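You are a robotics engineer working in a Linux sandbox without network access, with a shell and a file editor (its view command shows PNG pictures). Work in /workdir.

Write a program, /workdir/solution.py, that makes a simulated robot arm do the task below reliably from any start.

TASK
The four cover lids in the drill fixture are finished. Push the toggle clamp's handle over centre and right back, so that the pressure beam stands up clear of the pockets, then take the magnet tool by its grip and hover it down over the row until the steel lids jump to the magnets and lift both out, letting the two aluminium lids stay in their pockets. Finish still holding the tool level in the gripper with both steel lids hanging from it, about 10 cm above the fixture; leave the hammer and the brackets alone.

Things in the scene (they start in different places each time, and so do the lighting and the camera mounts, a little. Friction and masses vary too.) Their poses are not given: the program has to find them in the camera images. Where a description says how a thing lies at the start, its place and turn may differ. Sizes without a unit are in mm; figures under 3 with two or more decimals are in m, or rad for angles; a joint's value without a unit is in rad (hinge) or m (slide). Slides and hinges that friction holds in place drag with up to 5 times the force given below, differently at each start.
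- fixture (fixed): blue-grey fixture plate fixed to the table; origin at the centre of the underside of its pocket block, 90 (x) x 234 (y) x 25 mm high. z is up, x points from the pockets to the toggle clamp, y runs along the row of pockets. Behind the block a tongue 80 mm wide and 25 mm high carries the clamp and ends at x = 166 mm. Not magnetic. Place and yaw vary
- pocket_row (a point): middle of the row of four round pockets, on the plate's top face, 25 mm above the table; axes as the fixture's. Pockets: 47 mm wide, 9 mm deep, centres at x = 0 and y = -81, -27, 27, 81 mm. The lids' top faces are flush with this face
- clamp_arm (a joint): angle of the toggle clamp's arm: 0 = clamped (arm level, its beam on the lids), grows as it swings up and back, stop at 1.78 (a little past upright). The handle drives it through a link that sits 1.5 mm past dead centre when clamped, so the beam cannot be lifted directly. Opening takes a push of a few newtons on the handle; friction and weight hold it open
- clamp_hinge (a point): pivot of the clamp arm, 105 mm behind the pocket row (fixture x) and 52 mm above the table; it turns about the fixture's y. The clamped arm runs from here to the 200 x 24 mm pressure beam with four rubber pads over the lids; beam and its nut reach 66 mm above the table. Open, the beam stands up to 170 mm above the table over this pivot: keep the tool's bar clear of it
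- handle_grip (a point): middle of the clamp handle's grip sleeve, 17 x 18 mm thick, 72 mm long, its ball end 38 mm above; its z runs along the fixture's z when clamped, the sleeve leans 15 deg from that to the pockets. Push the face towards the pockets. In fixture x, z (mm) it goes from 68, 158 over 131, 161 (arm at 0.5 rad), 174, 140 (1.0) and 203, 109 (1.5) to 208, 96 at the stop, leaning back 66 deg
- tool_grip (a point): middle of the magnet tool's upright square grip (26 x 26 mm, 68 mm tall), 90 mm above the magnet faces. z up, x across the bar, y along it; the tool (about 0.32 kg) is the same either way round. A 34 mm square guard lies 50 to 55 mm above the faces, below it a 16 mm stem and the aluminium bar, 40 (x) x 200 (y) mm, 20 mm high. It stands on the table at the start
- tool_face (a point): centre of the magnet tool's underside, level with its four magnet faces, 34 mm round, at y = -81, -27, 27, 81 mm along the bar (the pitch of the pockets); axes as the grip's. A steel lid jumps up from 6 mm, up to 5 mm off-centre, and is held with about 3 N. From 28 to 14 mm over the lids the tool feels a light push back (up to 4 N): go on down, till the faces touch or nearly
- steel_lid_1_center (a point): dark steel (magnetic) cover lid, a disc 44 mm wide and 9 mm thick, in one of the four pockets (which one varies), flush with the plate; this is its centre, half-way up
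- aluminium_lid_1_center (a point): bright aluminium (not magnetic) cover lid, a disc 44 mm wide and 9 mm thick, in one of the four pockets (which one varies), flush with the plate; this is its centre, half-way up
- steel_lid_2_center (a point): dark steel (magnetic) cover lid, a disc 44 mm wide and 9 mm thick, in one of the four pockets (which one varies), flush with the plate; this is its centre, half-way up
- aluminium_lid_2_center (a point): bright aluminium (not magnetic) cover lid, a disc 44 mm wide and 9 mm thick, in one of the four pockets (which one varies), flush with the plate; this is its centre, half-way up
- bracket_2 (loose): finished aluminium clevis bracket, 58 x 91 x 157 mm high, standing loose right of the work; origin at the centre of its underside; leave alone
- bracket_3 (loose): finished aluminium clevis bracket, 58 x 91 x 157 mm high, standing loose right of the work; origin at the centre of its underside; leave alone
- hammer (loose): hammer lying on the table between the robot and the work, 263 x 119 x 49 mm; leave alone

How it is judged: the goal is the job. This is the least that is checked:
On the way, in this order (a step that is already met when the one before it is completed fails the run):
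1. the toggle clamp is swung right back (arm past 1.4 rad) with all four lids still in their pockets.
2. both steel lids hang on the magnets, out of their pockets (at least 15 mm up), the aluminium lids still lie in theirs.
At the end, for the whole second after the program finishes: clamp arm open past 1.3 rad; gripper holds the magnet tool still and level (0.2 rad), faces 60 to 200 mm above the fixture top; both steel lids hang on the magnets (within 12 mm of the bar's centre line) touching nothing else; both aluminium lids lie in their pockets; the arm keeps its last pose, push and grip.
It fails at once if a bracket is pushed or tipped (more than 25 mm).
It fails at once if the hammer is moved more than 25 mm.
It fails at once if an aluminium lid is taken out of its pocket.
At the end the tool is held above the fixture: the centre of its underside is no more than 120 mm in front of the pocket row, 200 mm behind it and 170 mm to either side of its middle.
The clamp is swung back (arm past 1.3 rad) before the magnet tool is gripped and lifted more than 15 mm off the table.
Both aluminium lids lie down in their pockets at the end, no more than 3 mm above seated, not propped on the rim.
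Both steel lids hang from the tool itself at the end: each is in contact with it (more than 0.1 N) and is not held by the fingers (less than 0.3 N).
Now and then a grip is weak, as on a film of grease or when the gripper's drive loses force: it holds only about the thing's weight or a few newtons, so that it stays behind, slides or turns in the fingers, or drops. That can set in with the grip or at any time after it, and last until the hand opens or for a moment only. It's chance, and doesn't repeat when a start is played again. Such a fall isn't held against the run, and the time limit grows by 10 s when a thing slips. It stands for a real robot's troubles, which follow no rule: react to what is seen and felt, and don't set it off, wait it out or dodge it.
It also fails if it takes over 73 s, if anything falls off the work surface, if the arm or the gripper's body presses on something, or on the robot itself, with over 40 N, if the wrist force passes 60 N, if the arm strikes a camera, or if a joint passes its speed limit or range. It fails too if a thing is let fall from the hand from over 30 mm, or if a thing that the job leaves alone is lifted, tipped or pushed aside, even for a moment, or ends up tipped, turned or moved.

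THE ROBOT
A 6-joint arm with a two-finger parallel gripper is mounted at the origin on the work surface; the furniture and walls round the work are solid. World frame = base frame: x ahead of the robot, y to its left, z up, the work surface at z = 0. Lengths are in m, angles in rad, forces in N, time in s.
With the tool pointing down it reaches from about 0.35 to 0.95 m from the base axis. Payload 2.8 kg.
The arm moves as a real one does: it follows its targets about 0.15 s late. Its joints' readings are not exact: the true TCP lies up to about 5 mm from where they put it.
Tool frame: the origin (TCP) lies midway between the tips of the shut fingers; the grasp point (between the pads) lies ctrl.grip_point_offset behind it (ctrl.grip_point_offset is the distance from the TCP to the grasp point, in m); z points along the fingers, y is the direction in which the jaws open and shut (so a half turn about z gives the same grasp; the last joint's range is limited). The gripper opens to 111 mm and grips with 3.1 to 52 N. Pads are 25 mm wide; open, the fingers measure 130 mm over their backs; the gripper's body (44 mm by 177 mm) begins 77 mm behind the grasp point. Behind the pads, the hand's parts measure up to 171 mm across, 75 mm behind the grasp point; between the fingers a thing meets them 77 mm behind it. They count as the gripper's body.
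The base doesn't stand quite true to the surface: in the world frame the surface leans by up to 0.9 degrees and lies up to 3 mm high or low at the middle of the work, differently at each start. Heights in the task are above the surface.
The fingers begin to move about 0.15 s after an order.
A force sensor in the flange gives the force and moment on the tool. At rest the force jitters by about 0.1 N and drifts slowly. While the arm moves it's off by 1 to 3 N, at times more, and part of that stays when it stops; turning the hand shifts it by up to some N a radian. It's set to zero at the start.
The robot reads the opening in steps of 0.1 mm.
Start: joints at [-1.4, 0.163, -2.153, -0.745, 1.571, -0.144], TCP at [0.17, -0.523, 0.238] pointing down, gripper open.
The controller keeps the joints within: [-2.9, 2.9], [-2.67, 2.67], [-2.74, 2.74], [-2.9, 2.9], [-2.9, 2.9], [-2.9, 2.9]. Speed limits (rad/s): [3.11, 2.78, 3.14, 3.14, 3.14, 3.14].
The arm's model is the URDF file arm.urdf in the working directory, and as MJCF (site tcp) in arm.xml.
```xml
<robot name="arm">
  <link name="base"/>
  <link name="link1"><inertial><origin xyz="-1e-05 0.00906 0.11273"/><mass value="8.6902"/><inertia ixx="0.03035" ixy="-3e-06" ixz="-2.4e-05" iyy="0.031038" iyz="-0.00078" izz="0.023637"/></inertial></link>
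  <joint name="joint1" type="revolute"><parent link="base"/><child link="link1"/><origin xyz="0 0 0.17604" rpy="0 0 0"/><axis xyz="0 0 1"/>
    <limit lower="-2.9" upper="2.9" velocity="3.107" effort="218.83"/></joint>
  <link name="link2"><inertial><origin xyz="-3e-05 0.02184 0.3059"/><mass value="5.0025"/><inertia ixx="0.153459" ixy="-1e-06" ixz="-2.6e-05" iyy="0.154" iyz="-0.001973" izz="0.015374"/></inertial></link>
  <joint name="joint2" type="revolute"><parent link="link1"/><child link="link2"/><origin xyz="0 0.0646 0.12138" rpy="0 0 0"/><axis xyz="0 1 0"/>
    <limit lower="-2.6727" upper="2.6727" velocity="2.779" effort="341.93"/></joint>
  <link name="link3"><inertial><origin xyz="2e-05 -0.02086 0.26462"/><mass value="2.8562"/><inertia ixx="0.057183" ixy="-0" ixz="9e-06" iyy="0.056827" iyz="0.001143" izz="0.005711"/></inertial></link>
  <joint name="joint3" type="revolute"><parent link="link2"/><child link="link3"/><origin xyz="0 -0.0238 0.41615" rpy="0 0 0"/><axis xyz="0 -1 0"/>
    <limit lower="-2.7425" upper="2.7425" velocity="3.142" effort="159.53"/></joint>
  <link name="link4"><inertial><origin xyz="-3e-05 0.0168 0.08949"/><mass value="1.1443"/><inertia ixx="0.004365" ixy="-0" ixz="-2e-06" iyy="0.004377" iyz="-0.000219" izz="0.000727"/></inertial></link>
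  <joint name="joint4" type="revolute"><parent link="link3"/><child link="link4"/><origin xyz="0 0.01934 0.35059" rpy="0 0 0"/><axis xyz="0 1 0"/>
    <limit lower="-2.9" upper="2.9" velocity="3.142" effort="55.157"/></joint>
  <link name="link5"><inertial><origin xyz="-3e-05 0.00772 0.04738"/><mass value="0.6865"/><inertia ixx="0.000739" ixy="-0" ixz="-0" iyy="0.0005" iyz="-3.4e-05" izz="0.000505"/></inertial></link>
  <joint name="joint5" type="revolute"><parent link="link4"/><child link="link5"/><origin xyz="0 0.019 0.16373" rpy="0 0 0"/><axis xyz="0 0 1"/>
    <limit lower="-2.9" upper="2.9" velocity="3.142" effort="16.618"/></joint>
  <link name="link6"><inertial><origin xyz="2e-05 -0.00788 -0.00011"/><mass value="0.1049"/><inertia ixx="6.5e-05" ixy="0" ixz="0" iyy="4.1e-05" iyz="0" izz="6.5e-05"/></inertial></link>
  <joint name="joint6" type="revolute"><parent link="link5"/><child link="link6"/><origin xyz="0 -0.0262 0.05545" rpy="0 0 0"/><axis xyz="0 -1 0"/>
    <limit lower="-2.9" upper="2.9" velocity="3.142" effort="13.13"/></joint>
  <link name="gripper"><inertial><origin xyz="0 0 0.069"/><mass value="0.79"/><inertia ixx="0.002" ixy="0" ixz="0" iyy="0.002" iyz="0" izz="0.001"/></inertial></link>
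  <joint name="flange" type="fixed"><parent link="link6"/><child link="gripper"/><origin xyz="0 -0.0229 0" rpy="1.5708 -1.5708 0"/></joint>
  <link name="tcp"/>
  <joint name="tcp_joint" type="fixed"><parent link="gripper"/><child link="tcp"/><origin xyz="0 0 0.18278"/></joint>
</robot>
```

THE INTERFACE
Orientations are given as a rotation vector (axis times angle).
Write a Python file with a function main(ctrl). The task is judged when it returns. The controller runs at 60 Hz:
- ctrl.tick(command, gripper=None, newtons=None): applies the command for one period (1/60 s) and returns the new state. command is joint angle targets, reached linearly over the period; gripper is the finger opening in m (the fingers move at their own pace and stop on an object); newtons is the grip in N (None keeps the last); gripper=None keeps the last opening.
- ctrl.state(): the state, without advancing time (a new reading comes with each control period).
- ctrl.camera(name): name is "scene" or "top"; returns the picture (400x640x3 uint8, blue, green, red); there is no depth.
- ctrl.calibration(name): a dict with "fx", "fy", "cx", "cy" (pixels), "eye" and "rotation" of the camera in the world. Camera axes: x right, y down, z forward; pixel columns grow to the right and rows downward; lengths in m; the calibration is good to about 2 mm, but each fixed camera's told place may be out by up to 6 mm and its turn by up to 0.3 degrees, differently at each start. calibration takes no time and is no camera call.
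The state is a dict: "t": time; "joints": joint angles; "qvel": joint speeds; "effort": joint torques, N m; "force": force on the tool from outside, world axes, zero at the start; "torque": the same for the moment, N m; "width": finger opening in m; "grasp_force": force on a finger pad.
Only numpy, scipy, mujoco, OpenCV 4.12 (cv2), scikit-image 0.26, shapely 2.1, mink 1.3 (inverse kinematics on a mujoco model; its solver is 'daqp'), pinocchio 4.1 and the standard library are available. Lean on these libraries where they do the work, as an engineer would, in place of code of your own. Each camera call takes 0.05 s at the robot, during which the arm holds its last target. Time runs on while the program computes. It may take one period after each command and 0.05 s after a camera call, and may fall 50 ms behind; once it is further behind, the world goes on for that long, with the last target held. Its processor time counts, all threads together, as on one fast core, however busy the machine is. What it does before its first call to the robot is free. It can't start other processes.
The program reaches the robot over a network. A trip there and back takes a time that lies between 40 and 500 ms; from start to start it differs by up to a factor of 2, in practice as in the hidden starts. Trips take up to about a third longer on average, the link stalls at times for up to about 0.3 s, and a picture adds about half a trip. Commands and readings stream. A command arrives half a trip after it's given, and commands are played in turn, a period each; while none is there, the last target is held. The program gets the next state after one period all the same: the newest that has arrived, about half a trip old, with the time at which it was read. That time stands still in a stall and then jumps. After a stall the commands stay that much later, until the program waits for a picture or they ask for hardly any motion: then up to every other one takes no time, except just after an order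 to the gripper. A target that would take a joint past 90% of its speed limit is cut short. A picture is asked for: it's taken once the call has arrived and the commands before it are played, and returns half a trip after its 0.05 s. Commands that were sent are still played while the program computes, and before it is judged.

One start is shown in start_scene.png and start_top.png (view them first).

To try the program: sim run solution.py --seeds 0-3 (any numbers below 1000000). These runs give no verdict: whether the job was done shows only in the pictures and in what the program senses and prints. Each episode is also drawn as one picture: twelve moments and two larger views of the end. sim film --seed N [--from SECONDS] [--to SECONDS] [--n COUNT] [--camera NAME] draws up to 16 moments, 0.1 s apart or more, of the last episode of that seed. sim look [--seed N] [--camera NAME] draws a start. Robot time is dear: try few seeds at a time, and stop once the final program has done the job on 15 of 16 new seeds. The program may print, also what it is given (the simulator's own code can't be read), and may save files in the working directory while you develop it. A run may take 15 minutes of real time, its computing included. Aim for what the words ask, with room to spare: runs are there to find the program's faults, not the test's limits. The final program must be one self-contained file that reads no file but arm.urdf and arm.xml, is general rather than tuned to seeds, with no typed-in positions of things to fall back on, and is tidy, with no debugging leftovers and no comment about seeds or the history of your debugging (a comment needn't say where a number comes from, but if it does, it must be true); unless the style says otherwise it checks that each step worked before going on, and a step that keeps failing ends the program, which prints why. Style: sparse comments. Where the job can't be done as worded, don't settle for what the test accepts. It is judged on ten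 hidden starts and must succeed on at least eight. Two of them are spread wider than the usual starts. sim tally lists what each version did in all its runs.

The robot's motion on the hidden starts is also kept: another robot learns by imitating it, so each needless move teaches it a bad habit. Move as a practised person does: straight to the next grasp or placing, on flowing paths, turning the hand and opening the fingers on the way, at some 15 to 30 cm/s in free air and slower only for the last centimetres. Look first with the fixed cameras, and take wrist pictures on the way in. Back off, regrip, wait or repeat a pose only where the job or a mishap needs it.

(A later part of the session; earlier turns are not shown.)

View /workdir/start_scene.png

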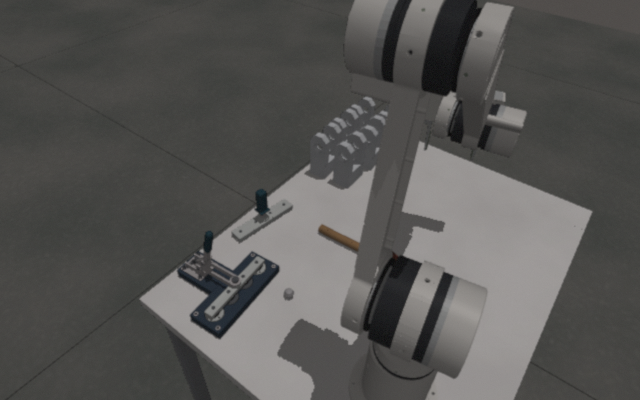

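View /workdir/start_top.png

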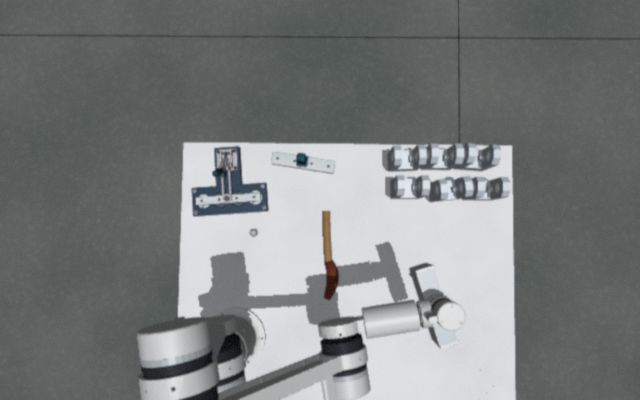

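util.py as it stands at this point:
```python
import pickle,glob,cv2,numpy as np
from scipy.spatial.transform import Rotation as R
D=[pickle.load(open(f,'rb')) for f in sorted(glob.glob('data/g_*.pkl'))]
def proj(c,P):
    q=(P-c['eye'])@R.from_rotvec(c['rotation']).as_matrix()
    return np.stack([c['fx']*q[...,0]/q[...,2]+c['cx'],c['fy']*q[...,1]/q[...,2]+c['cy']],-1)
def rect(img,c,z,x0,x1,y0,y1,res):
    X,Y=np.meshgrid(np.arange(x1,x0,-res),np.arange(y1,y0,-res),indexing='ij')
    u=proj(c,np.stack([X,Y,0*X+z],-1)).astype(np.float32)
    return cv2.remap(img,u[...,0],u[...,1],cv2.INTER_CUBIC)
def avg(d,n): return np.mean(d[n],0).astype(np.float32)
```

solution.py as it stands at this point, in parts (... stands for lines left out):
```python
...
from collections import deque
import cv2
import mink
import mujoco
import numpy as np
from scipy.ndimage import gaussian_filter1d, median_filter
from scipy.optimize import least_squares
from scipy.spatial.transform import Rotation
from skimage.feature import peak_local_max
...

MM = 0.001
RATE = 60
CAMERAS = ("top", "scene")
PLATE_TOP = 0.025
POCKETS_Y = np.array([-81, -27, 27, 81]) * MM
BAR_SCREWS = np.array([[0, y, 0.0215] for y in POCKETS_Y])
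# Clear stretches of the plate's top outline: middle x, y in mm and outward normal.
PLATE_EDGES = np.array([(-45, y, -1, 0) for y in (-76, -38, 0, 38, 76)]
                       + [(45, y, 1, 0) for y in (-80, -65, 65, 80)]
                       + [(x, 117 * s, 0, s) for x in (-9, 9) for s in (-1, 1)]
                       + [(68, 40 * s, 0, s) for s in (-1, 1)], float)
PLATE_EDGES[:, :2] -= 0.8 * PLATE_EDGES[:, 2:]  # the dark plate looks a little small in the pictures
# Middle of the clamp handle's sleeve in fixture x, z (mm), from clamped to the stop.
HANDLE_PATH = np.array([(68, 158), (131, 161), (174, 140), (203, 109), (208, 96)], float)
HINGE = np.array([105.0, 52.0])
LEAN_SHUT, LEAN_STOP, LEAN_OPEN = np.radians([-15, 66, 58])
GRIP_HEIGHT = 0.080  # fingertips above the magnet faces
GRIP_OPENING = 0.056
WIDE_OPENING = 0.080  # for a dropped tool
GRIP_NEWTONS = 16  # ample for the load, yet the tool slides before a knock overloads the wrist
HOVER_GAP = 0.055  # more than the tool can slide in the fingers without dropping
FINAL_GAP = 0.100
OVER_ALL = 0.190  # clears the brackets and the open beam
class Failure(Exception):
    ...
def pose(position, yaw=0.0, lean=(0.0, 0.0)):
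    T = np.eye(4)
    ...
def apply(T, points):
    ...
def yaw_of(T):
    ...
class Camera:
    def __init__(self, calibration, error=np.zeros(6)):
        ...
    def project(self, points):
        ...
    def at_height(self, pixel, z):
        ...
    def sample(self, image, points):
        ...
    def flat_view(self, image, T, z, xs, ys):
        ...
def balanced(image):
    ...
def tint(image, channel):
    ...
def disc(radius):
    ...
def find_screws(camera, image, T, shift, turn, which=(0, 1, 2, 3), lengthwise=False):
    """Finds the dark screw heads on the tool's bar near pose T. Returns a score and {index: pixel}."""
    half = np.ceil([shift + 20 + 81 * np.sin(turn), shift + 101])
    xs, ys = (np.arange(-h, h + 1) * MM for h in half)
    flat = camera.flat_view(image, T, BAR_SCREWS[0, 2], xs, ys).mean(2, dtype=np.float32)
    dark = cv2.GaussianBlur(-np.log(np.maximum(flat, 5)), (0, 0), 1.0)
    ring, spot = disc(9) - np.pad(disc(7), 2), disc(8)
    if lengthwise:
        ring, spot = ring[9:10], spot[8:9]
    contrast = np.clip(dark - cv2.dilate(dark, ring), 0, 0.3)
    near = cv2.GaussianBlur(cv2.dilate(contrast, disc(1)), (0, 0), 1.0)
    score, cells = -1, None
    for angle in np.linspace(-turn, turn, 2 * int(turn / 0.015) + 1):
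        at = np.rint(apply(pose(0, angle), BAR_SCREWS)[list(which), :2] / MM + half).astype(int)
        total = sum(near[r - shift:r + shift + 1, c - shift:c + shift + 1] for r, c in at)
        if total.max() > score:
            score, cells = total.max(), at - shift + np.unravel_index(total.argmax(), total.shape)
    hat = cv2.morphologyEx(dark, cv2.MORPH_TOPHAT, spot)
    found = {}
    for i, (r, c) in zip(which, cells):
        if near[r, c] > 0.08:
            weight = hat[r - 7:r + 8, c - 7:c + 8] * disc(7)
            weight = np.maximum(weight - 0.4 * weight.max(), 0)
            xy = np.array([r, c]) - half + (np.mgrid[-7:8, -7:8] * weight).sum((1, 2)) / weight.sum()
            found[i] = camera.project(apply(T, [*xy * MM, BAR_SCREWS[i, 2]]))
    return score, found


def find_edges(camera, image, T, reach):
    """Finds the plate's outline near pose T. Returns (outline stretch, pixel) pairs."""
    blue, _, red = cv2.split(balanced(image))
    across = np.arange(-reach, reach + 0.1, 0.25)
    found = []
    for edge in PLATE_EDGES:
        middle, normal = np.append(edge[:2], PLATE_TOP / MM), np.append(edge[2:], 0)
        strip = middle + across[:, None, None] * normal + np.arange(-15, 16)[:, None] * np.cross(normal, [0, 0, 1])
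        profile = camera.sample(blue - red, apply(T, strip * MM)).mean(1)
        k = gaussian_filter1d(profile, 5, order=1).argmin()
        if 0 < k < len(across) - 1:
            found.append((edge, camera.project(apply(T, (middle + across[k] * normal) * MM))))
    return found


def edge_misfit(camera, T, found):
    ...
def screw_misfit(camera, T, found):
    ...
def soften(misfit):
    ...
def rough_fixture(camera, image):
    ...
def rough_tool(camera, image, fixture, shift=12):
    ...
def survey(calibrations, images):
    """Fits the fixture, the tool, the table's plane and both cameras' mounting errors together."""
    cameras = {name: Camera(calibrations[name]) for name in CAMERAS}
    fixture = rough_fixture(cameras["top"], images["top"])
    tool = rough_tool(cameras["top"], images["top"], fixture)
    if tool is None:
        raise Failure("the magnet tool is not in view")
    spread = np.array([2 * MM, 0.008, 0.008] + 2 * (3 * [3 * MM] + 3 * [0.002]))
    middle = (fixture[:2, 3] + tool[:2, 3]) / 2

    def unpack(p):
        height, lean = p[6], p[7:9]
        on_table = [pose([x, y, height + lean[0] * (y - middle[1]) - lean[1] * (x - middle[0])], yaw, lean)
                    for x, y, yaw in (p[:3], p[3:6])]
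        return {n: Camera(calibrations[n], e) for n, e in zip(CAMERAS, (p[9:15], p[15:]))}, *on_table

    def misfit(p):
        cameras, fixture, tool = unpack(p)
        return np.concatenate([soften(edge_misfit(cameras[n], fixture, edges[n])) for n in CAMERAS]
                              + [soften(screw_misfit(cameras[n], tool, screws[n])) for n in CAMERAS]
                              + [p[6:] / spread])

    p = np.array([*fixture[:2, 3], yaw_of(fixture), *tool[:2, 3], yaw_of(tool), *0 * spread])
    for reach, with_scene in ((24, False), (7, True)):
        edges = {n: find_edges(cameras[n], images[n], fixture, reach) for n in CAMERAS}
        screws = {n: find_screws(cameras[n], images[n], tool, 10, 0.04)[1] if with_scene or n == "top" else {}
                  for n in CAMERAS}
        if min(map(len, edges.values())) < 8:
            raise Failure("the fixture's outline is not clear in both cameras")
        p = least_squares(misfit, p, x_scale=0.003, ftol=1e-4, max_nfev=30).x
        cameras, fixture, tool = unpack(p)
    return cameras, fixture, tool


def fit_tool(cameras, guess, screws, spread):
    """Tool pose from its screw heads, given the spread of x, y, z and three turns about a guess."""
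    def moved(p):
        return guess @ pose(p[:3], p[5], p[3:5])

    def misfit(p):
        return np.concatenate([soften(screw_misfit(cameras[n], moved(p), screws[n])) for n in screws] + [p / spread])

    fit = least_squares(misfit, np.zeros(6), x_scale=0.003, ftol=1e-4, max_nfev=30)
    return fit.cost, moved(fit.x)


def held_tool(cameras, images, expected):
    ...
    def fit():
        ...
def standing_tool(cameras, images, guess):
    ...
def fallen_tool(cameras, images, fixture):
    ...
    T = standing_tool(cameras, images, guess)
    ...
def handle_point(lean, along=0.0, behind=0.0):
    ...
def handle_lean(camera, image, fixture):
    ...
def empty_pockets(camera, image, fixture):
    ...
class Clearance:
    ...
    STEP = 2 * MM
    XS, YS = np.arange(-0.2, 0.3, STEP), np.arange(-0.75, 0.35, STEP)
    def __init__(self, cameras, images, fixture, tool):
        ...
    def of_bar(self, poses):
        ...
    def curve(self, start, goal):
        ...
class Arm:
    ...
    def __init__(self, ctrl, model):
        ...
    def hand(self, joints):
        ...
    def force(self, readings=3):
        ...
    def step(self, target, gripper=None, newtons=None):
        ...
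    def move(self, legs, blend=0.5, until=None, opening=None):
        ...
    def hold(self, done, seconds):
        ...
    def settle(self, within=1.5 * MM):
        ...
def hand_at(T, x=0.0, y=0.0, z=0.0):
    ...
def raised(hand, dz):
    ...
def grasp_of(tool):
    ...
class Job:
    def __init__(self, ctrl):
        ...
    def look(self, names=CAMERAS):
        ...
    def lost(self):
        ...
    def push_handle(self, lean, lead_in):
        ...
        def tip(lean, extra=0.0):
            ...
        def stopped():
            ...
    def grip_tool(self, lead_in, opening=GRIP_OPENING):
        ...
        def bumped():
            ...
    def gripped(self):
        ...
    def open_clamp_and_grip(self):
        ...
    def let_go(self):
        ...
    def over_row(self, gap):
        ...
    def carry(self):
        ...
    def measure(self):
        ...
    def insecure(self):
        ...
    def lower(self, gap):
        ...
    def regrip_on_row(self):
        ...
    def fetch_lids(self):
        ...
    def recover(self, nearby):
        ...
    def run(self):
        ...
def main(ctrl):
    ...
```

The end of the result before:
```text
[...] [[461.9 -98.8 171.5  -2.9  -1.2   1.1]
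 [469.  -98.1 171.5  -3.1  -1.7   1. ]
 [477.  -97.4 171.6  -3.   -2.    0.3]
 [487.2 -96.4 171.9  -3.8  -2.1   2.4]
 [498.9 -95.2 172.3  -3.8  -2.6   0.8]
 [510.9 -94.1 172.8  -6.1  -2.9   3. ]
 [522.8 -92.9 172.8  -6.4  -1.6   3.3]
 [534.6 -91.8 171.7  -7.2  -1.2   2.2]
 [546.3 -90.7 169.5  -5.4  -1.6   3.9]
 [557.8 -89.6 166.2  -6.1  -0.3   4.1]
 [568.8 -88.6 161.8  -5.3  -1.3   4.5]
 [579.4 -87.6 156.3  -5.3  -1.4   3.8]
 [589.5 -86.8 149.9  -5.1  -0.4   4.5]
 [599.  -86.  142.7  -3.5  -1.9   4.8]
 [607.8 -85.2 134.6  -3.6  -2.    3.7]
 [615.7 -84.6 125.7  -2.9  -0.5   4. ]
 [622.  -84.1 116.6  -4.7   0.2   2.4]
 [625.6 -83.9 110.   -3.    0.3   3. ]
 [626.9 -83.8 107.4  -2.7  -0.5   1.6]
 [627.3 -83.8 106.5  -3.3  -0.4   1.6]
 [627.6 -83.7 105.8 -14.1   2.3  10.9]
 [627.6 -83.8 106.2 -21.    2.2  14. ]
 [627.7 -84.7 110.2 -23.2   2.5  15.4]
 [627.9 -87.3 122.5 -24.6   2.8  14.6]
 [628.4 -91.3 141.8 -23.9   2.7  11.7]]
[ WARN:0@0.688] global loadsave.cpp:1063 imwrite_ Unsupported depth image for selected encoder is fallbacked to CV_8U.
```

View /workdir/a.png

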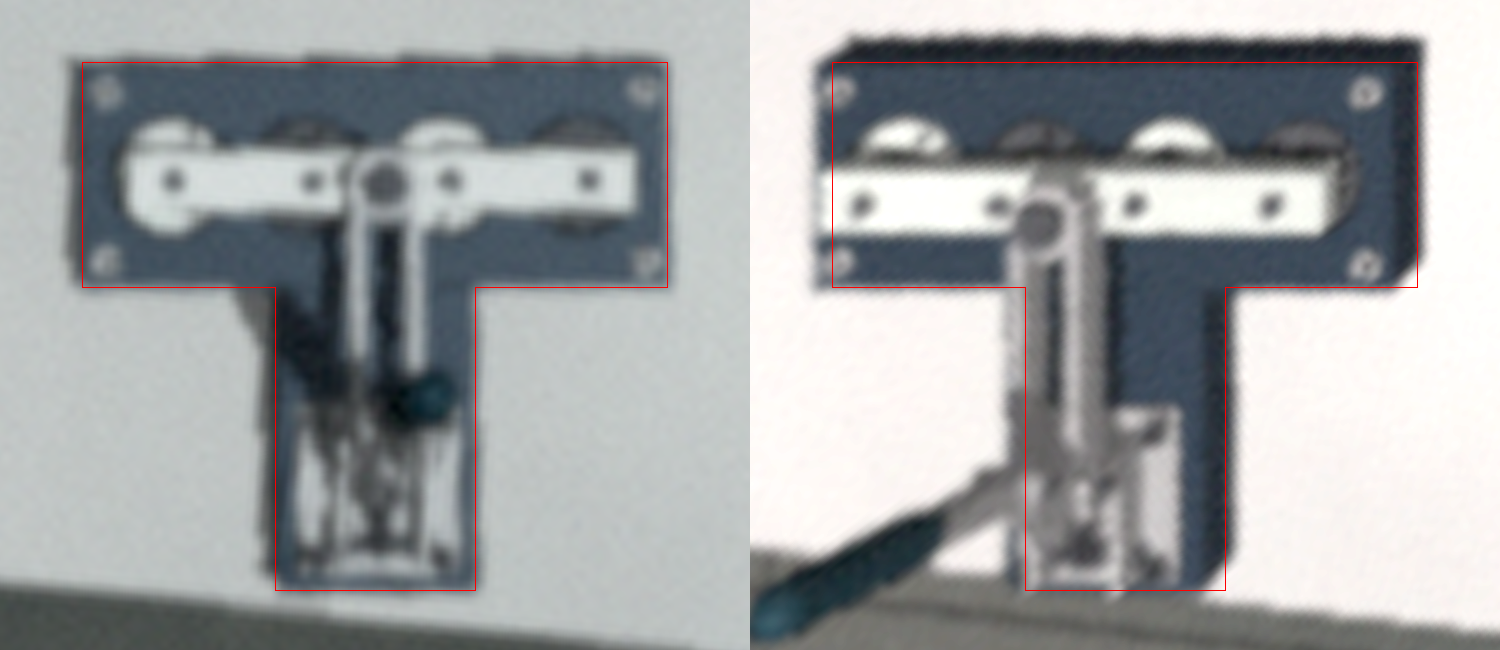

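```bash
cd /workdir; cp solution.py old.py; cat > t14.py <<'E'
from old import *
from util import D
import pickle,glob
np.set_printoptions(precision=1,suppress=True,linewidth=200)
S={}
for d in D: S[tuple(d['top_cal']['eye'])]=({n:d[n+'_cal'] for n in CAMERAS},{n:d[n][0] for n in CAMERAS})
for f in sorted(glob.glob('data/r_*.pkl')):
    e=pickle.load(open(f,'rb')); S[tuple(e['cal']['top']['eye'])]=(e['cal'],{n:i for _,n,i in e['pics'][:2]})
pickle.dump(list(S.values()),open('data/starts.pk','wb'))
A=[]
for cal,im in S.values():
    c,F,T=survey(cal,im); P=F@pose([0,0,.022])
    sc={n:find_screws(c[n],im[n],P,22,.06) for n in CAMERAS}
    co,B=fit_tool(c,P,{n:sc[n][1] for n in sc},[.05]*3+[.001,.001,.02])
    B=np.linalg.inv(F)@B; A.append(B[:3,3]*1e3+[0,0,21.5]); print(A[-1],round(np.degrees(yaw_of(B)),1),round(co,1),[(round(float(s),2),list(f)) for s,f in sc.values()])
print(np.median(A,0))
E
python t14.py
```

```text
[-1.1 -2.  50.4] -0.1 9.9 [(0.88, [0, 2, 3]), (1.15, [0, 1, 2, 3])]
[-0.8  0.3 49.2] -0.1 4.2 [(1.19, [0, 1, 2, 3]), (1.2, [0, 1, 2, 3])]
[-0.1  0.2 48. ] 0.1 1.4 [(1.19, [0, 1, 2, 3]), (1.2, [0, 1, 2, 3])]
[ 0.3  0.5 48.1] 0.2 4.0 [(1.19, [0, 1, 2, 3]), (1.19, [0, 1, 2, 3])]
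[-0.2  0.1 48.3] -0.2 2.1 [(1.19, [0, 1, 2, 3]), (1.2, [0, 1, 2, 3])]
[-0.3 -0.1 48.3] -0.0 0.8 [(1.16, [0, 1, 2, 3]), (1.2, [0, 1, 2, 3])]
[-0.2  0.4 47.7] 0.1 1.7 [(1.19, [0, 1, 2, 3]), (1.2, [0, 1, 2, 3])]
[ 0.  -0.  48.5] 0.1 1.1 [(1.18, [0, 1, 2, 3]), (1.2, [0, 1, 2, 3])]
[-0.2 -0.3 48.9] 0.0 5.7 [(1.19, [0, 1, 2, 3]), (1.2, [0, 1, 2, 3])]
[ 0.4 -0.1 47.5] 0.1 2.4 [(1.18, [0, 1, 2, 3]), (1.18, [0, 1, 2, 3])]
[-0.5 -0.2 49. ] -0.1 9.3 [(0.98, [0, 1, 2, 3]), (1.14, [0, 1, 2, 3])]
[-0.  -0.  48.4] 0.1 2.7 [(1.19, [0, 1, 2, 3]), (1.2, [0, 1, 2, 3])]
[-0.1  0.1 48.5] -0.0 1.1 [(1.18, [0, 1, 2, 3]), (1.2, [0, 1, 2, 3])]
[-0.9  0.6 48.1] 0.2 2.5 [(1.2, [0, 1, 2, 3]), (1.2, [0, 1, 2, 3])]
[-0.2  0.2 48.4] 0.1 1.6 [(1.18, [0, 1, 2, 3]), (1.2, [0, 1, 2, 3])]
[-0.2  0.3 48.4] -0.0 3.9 [(1.19, [0, 1, 2, 3]), (1.2, [0, 1, 2, 3])]
[ 0.2  0.1 47.3] 0.1 1.5 [(1.13, [0, 1, 2, 3]), (1.19, [0, 1, 2, 3])]
[ 0.1 -0.4 47.8] 0.2 0.7 [(1.18, [0, 1, 2, 3]), (1.2, [0, 1, 2, 3])]
[-0.1  0.2 47.5] 0.0 1.9 [(1.16, [0, 1, 2, 3]), (1.2, [0, 1, 2, 3])]
[-0.5 -0.6 49.1] 0.3 2.9 [(1.19, [0, 1, 2, 3]), (1.19, [0, 1, 2, 3])]
[-2.5 -2.4 56.2] -0.5 16.4 [(1.16, [0, 1, 2, 3]), (1.0, [0, 1, 2, 3])]
[-0.2  0.1 48.4]
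```

```bash
cd /workdir; python - <<'E'
s=open('solution.py').read()
def rep(a,b):
    global s
    assert s.count(a)==1,a
    s=s.replace(a,b)
rep("# Clear stretches","BEAM_SCREWS_Z = 0.0484  # the shut clamp's beam has the same row of screws as the tool's bar\n# Clear stretches")
rep('''screw heads on the tool's bar near pose T.''','''screw heads on a bar near pose T.''')
rep('''    middle = (fixture[:2, 3] + tool[:2, 3]) / 2
''','''    middle = (fixture[:2, 3] + tool[:2, 3]) / 2
    beam = pose([0, 0, BEAM_SCREWS_Z - BAR_SCREWS[0, 2]])
''')
a=s.index("        return np.concatenate([soften(edge_misfit"); b=s.index("def fit_tool")
s=s[:a]+'''        parts = [edge_misfit(cameras[n], fixture, found) for n, found in edges.items() if found]
        parts += [screw_misfit(cameras[n], fixture @ beam, found) for n, found in on_beam.items()]
        parts += [screw_misfit(cameras[n], tool, found) for n, found in on_tool.items()]
        return np.append(soften(np.concatenate(parts)), p[6:] / spread)

    def solve(p):
        return least_squares(misfit, p, x_scale=0.003, ftol=1e-4, max_nfev=30).x

    on_beam = {n: find_screws(cameras[n], images[n], fixture @ beam, 24, 0.08)[1] for n in CAMERAS}
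    if min(map(len, on_beam.values())) < 2:
        raise Failure("the clamp's beam is not clear in both cameras")
    on_tool, edges = {"top": find_screws(cameras["top"], images["top"], tool, 10, 0.04)[1]}, {}
    p = solve([*fixture[:2, 3], yaw_of(fixture), *tool[:2, 3], yaw_of(tool), *0 * spread])
    cameras, fixture, tool = unpack(p)
    on_tool["scene"] = find_screws(cameras["scene"], images["scene"], tool, 10, 0.04)[1]
    edges = {n: find_edges(cameras[n], images[n], fixture) for n in CAMERAS}
    return unpack(solve(p))


'''+s[b:]
rep("def find_edges(camera, image, T, reach):","def find_edges(camera, image, T):")
rep('''    across = np.arange(-reach, reach + 0.1, 0.25)
''','''    across = np.arange(-6, 6.1, 0.25)
''')
open('solution.py','w').write(s)
E
cat > t15.py <<'E'
from solution import *
import pickle,glob,old,time
np.set_printoptions(precision=1,suppress=True,linewidth=200)
for cal,im in pickle.load(open('data/starts.pk','rb')):
    t=time.process_time();c,F,T=survey(cal,im);t=time.process_time()-t; c0,F0,T0=old.survey(cal,im)
    print((F-F0)[:3,3]*1e3,(T-T0)[:3,3]*1e3,round(np.degrees(yaw_of(F)-yaw_of(F0)),2),[np.abs(edge_misfit(c[n],F,find_edges(c[n],im[n],F))).max().round(1) for n in CAMERAS],round(t,2))
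o=[];seen=set()
for f in sorted(glob.glob('data/r_*.pkl')):
    e=pickle.load(open(f,'rb'));b=e['pics']; k=tuple(e['cal']['top']['eye'])
    if len(b)<3 or k in seen: continue
    seen.add(k); c,F,T=survey(e['cal'],{n:i for _,n,i in b[:2]}); o.append(np.degrees(handle_lean(c['scene'],b[2][2],F)))
print(np.array(o))
E
python t15.py
```

```text
[ 1.4 -3.9 -0.9] [ 2.3 -3.5 -2.2] 0.26 [np.float64(0.6), np.float64(1.8)] 0.19
[ 0.2 -0.2 -0.4] [ 0.4 -0.7 -0.1] -0.05 [np.float64(0.5), np.float64(0.5)] 0.21
[ 0.6 -0.3 -0.6] [ 0.4 -0.5  0. ] -0.02 [np.float64(0.6), np.float64(0.3)] 0.22
[ 0.7 -0.3 -0.6] [ 0.2 -0.5  0.4] -0.0 [np.float64(0.5), np.float64(0.3)] 0.2
[ 0.2 -0.4 -0.3] [ 0.2 -0.5  0. ] -0.11 [np.float64(0.5), np.float64(0.8)] 0.18
[ 0.  -0.3 -0.1] [ 0.1 -0.2 -0. ] 0.01 [np.float64(0.2), np.float64(0.7)] 0.16
[ 0.7 -0.5 -0.6] [ 0.5 -0.7 -0. ] -0.0 [np.float64(0.3), np.float64(0.3)] 0.18
[ 0.2 -0.2 -0. ] [ 0.2 -0.2 -0.2] 0.03 [np.float64(0.3), np.float64(0.5)] 0.18
[ 1.5 -1.8 -1. ] [ 1.5 -2.2 -0.9] 0.03 [np.float64(0.4), np.float64(0.3)] 0.18
[ 0.6 -0.6 -0.4] [ 0.4 -0.7 -0.1] -0.0 [np.float64(0.5), np.float64(0.4)] 0.2
[ 1.  -2.1 -1. ] [ 1.4 -2.2 -0.8] 0.12 [np.float64(0.6), np.float64(1.7)] 0.19
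[ 0.  -0.1 -0. ] [ 0.  -0.2 -0.1] 0.01 [np.float64(0.2), np.float64(0.4)] 0.17
[ 0.1 -0.1 -0. ] [ 0.  -0.2  0.1] -0.01 [np.float64(0.4), np.float64(0.3)] 0.21
[ 0.5 -0.5 -0.9] [ 0.5 -0.7  0.3] 0.03 [np.float64(0.6), np.float64(1.5)] 0.18
[ 0.5 -0.5 -0.4] [ 0.4 -0.7 -0.1] 0.01 [np.float64(0.2), np.float64(0.4)] 0.19
[ 0.4 -0.1 -0.4] [ 0.2 -0.2  0.5] -0.08 [np.float64(0.6), np.float64(0.2)] 0.17
[ 0.9 -0.5 -1. ] [ 0.7 -0.7 -0.1] -0.01 [np.float64(0.2), np.float64(0.2)] 0.17
[ 0.  -0.2 -0.1] [ 0.1 -0.1 -0.2] 0.06 [np.float64(0.3), np.float64(0.3)] 0.2
[ 0.6 -0.4 -0.7] [ 0.3 -0.4  0.4] -0.07 [np.float64(0.5), np.float64(0.3)] 0.18
[ 0.6 -1.9 -0.3] [ 1.4 -2.4 -2.1] 0.29 [np.float64(0.3), np.float64(0.4)] 0.17
[ 0.8 -7.   2. ] [ 1.9 -4.9 -2.2] 0.28 [np.float64(0.2), np.float64(0.6)] 0.15
[ 66.  66.  66.  63.  66.  66.  63.  66.  63.  63.  66.  63. -15.  66.]
```

```bash
cd /workdir; (sim run solution.py --seeds 108; sim run solution.py --seeds 200-207; sim run solution.py --seeds 208-215) | grep -v "drawn\|printed" | sed 's/(forces smoothed.*limit)//'; python -c "
import cv2,numpy as np,glob
f=sorted(glob.glob('pics/film_*_2[01][0-9].png'),key=lambda s:s[-7:])
I=[cv2.imread(k) for k in f]
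S=[cv2.resize(i[850:1110,690:1010],None,fx=1.4,fy=1.4) for i in I]
cv2.imwrite('a.png',np.vstack([np.hstack(S[i:i+4]) for i in range(0,16,4)]))
S=[i[790:1030,120:550] for i in I]
cv2.imwrite('b.png',np.vstack([np.hstack(S[i:i+4]) for i in range(0,16,4)]))"
```

View /workdir/a.png

View /workdir/b.png

```text
seed 108: ran (17.02 s, 0.21 s of it while the program computed)
  peaks : {'wrist_N': 19.52, 'joint_speed': 0.23}
    done: the tool is held over the fixture and both steel lids are out
1 run
seed 200: ran (16.6 s, 0.28 s of it while the program computed)
  peaks : {'wrist_N': 19.56, 'joint_speed': 0.24}
    done: the tool is held over the fixture and both steel lids are out
seed 201: ran (17.28 s, 0.29 s of it while the program computed)
  peaks : {'wrist_N': 22.83, 'joint_speed': 0.24}
    done: the tool is held over the fixture and both steel lids are out
seed 202: ran (17.71 s, 0.22 s of it while the program computed)
  peaks : {'wrist_N': 21.3, 'joint_speed': 0.26}
    done: the tool is held over the fixture and both steel lids are out
seed 203: ran (17.8 s, 0.22 s of it while the program computed)
  peaks : {'wrist_N': 27.96, 'joint_speed': 0.24}
    done: the tool is held over the fixture and both steel lids are out
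seed 204: ran (16.11 s, 0.23 s of it while the program computed)
  peaks : {'wrist_N': 19.31, 'joint_speed': 0.25}
    done: the tool is held over the fixture and both steel lids are out
seed 205: ran (15.71 s, 0.24 s of it while the program computed)
  peaks : {'wrist_N': 7.73, 'joint_speed': 0.33}
    done: the tool is held over the fixture and both steel lids are out
seed 206: ran (17.44 s, 0.25 s of it while the program computed)
  peaks : {'wrist_N': 22.53, 'joint_speed': 0.26}
    done: the tool is held over the fixture and both steel lids are out
seed 207: ran (25.5 s, 0.55 s of it while the program computed)
  peaks : {'wrist_N': 34.19, 'joint_speed': 0.56}
    the tool is slipping in the fingers
    the tool is not in the hand; fetching it again
    stopped: the pose is out of the arm's reach
8 run
seed 208: ran (16.42 s, 0.2 s of it while the program computed)
  peaks : {'wrist_N': 17.57, 'joint_speed': 0.27}
    done: the tool is held over the fixture and both steel lids are out
seed 209: ran (17.23 s, 0.2 s of it while the program computed)
  peaks : {'wrist_N': 24.07, 'joint_speed': 0.24}
    done: the tool is held over the fixture and both steel lids are out
seed 210: ran (17.17 s, 0.23 s of it while the program computed)
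  peaks : {'wrist_N': 27.66, 'joint_speed': 0.25}
    done: the tool is held over the fixture and both steel lids are out
seed 211: ran (18.57 s, 0.22 s of it while the program computed)
  peaks : {'wrist_N': 26.69, 'joint_speed': 0.25}
    done: the tool is held over the fixture and both steel lids are out
seed 212: ran (17.98 s, 0.23 s of it while the program computed)
  peaks : {'wrist_N': 19.39, 'joint_speed': 0.26}
    done: the tool is held over the fixture and both steel lids are out
seed 213: ran (16.76 s, 0.2 s of it while the program computed)
  peaks : {'wrist_N': 18.25, 'joint_speed': 0.26}
    done: the tool is held over the fixture and both steel lids are out
seed 214: ran (17.44 s, 0.22 s of it while the program computed)
  peaks : {'wrist_N': 19.98, 'joint_speed': 0.25}
    done: the tool is held over the fixture and both steel lids are out
seed 215: ran (17.82 s, 0.21 s of it while the program computed)
  peaks : {'wrist_N': 16.51, 'joint_speed': 0.24}
    done: the tool is held over the fixture and both steel lids are out
8 run
```

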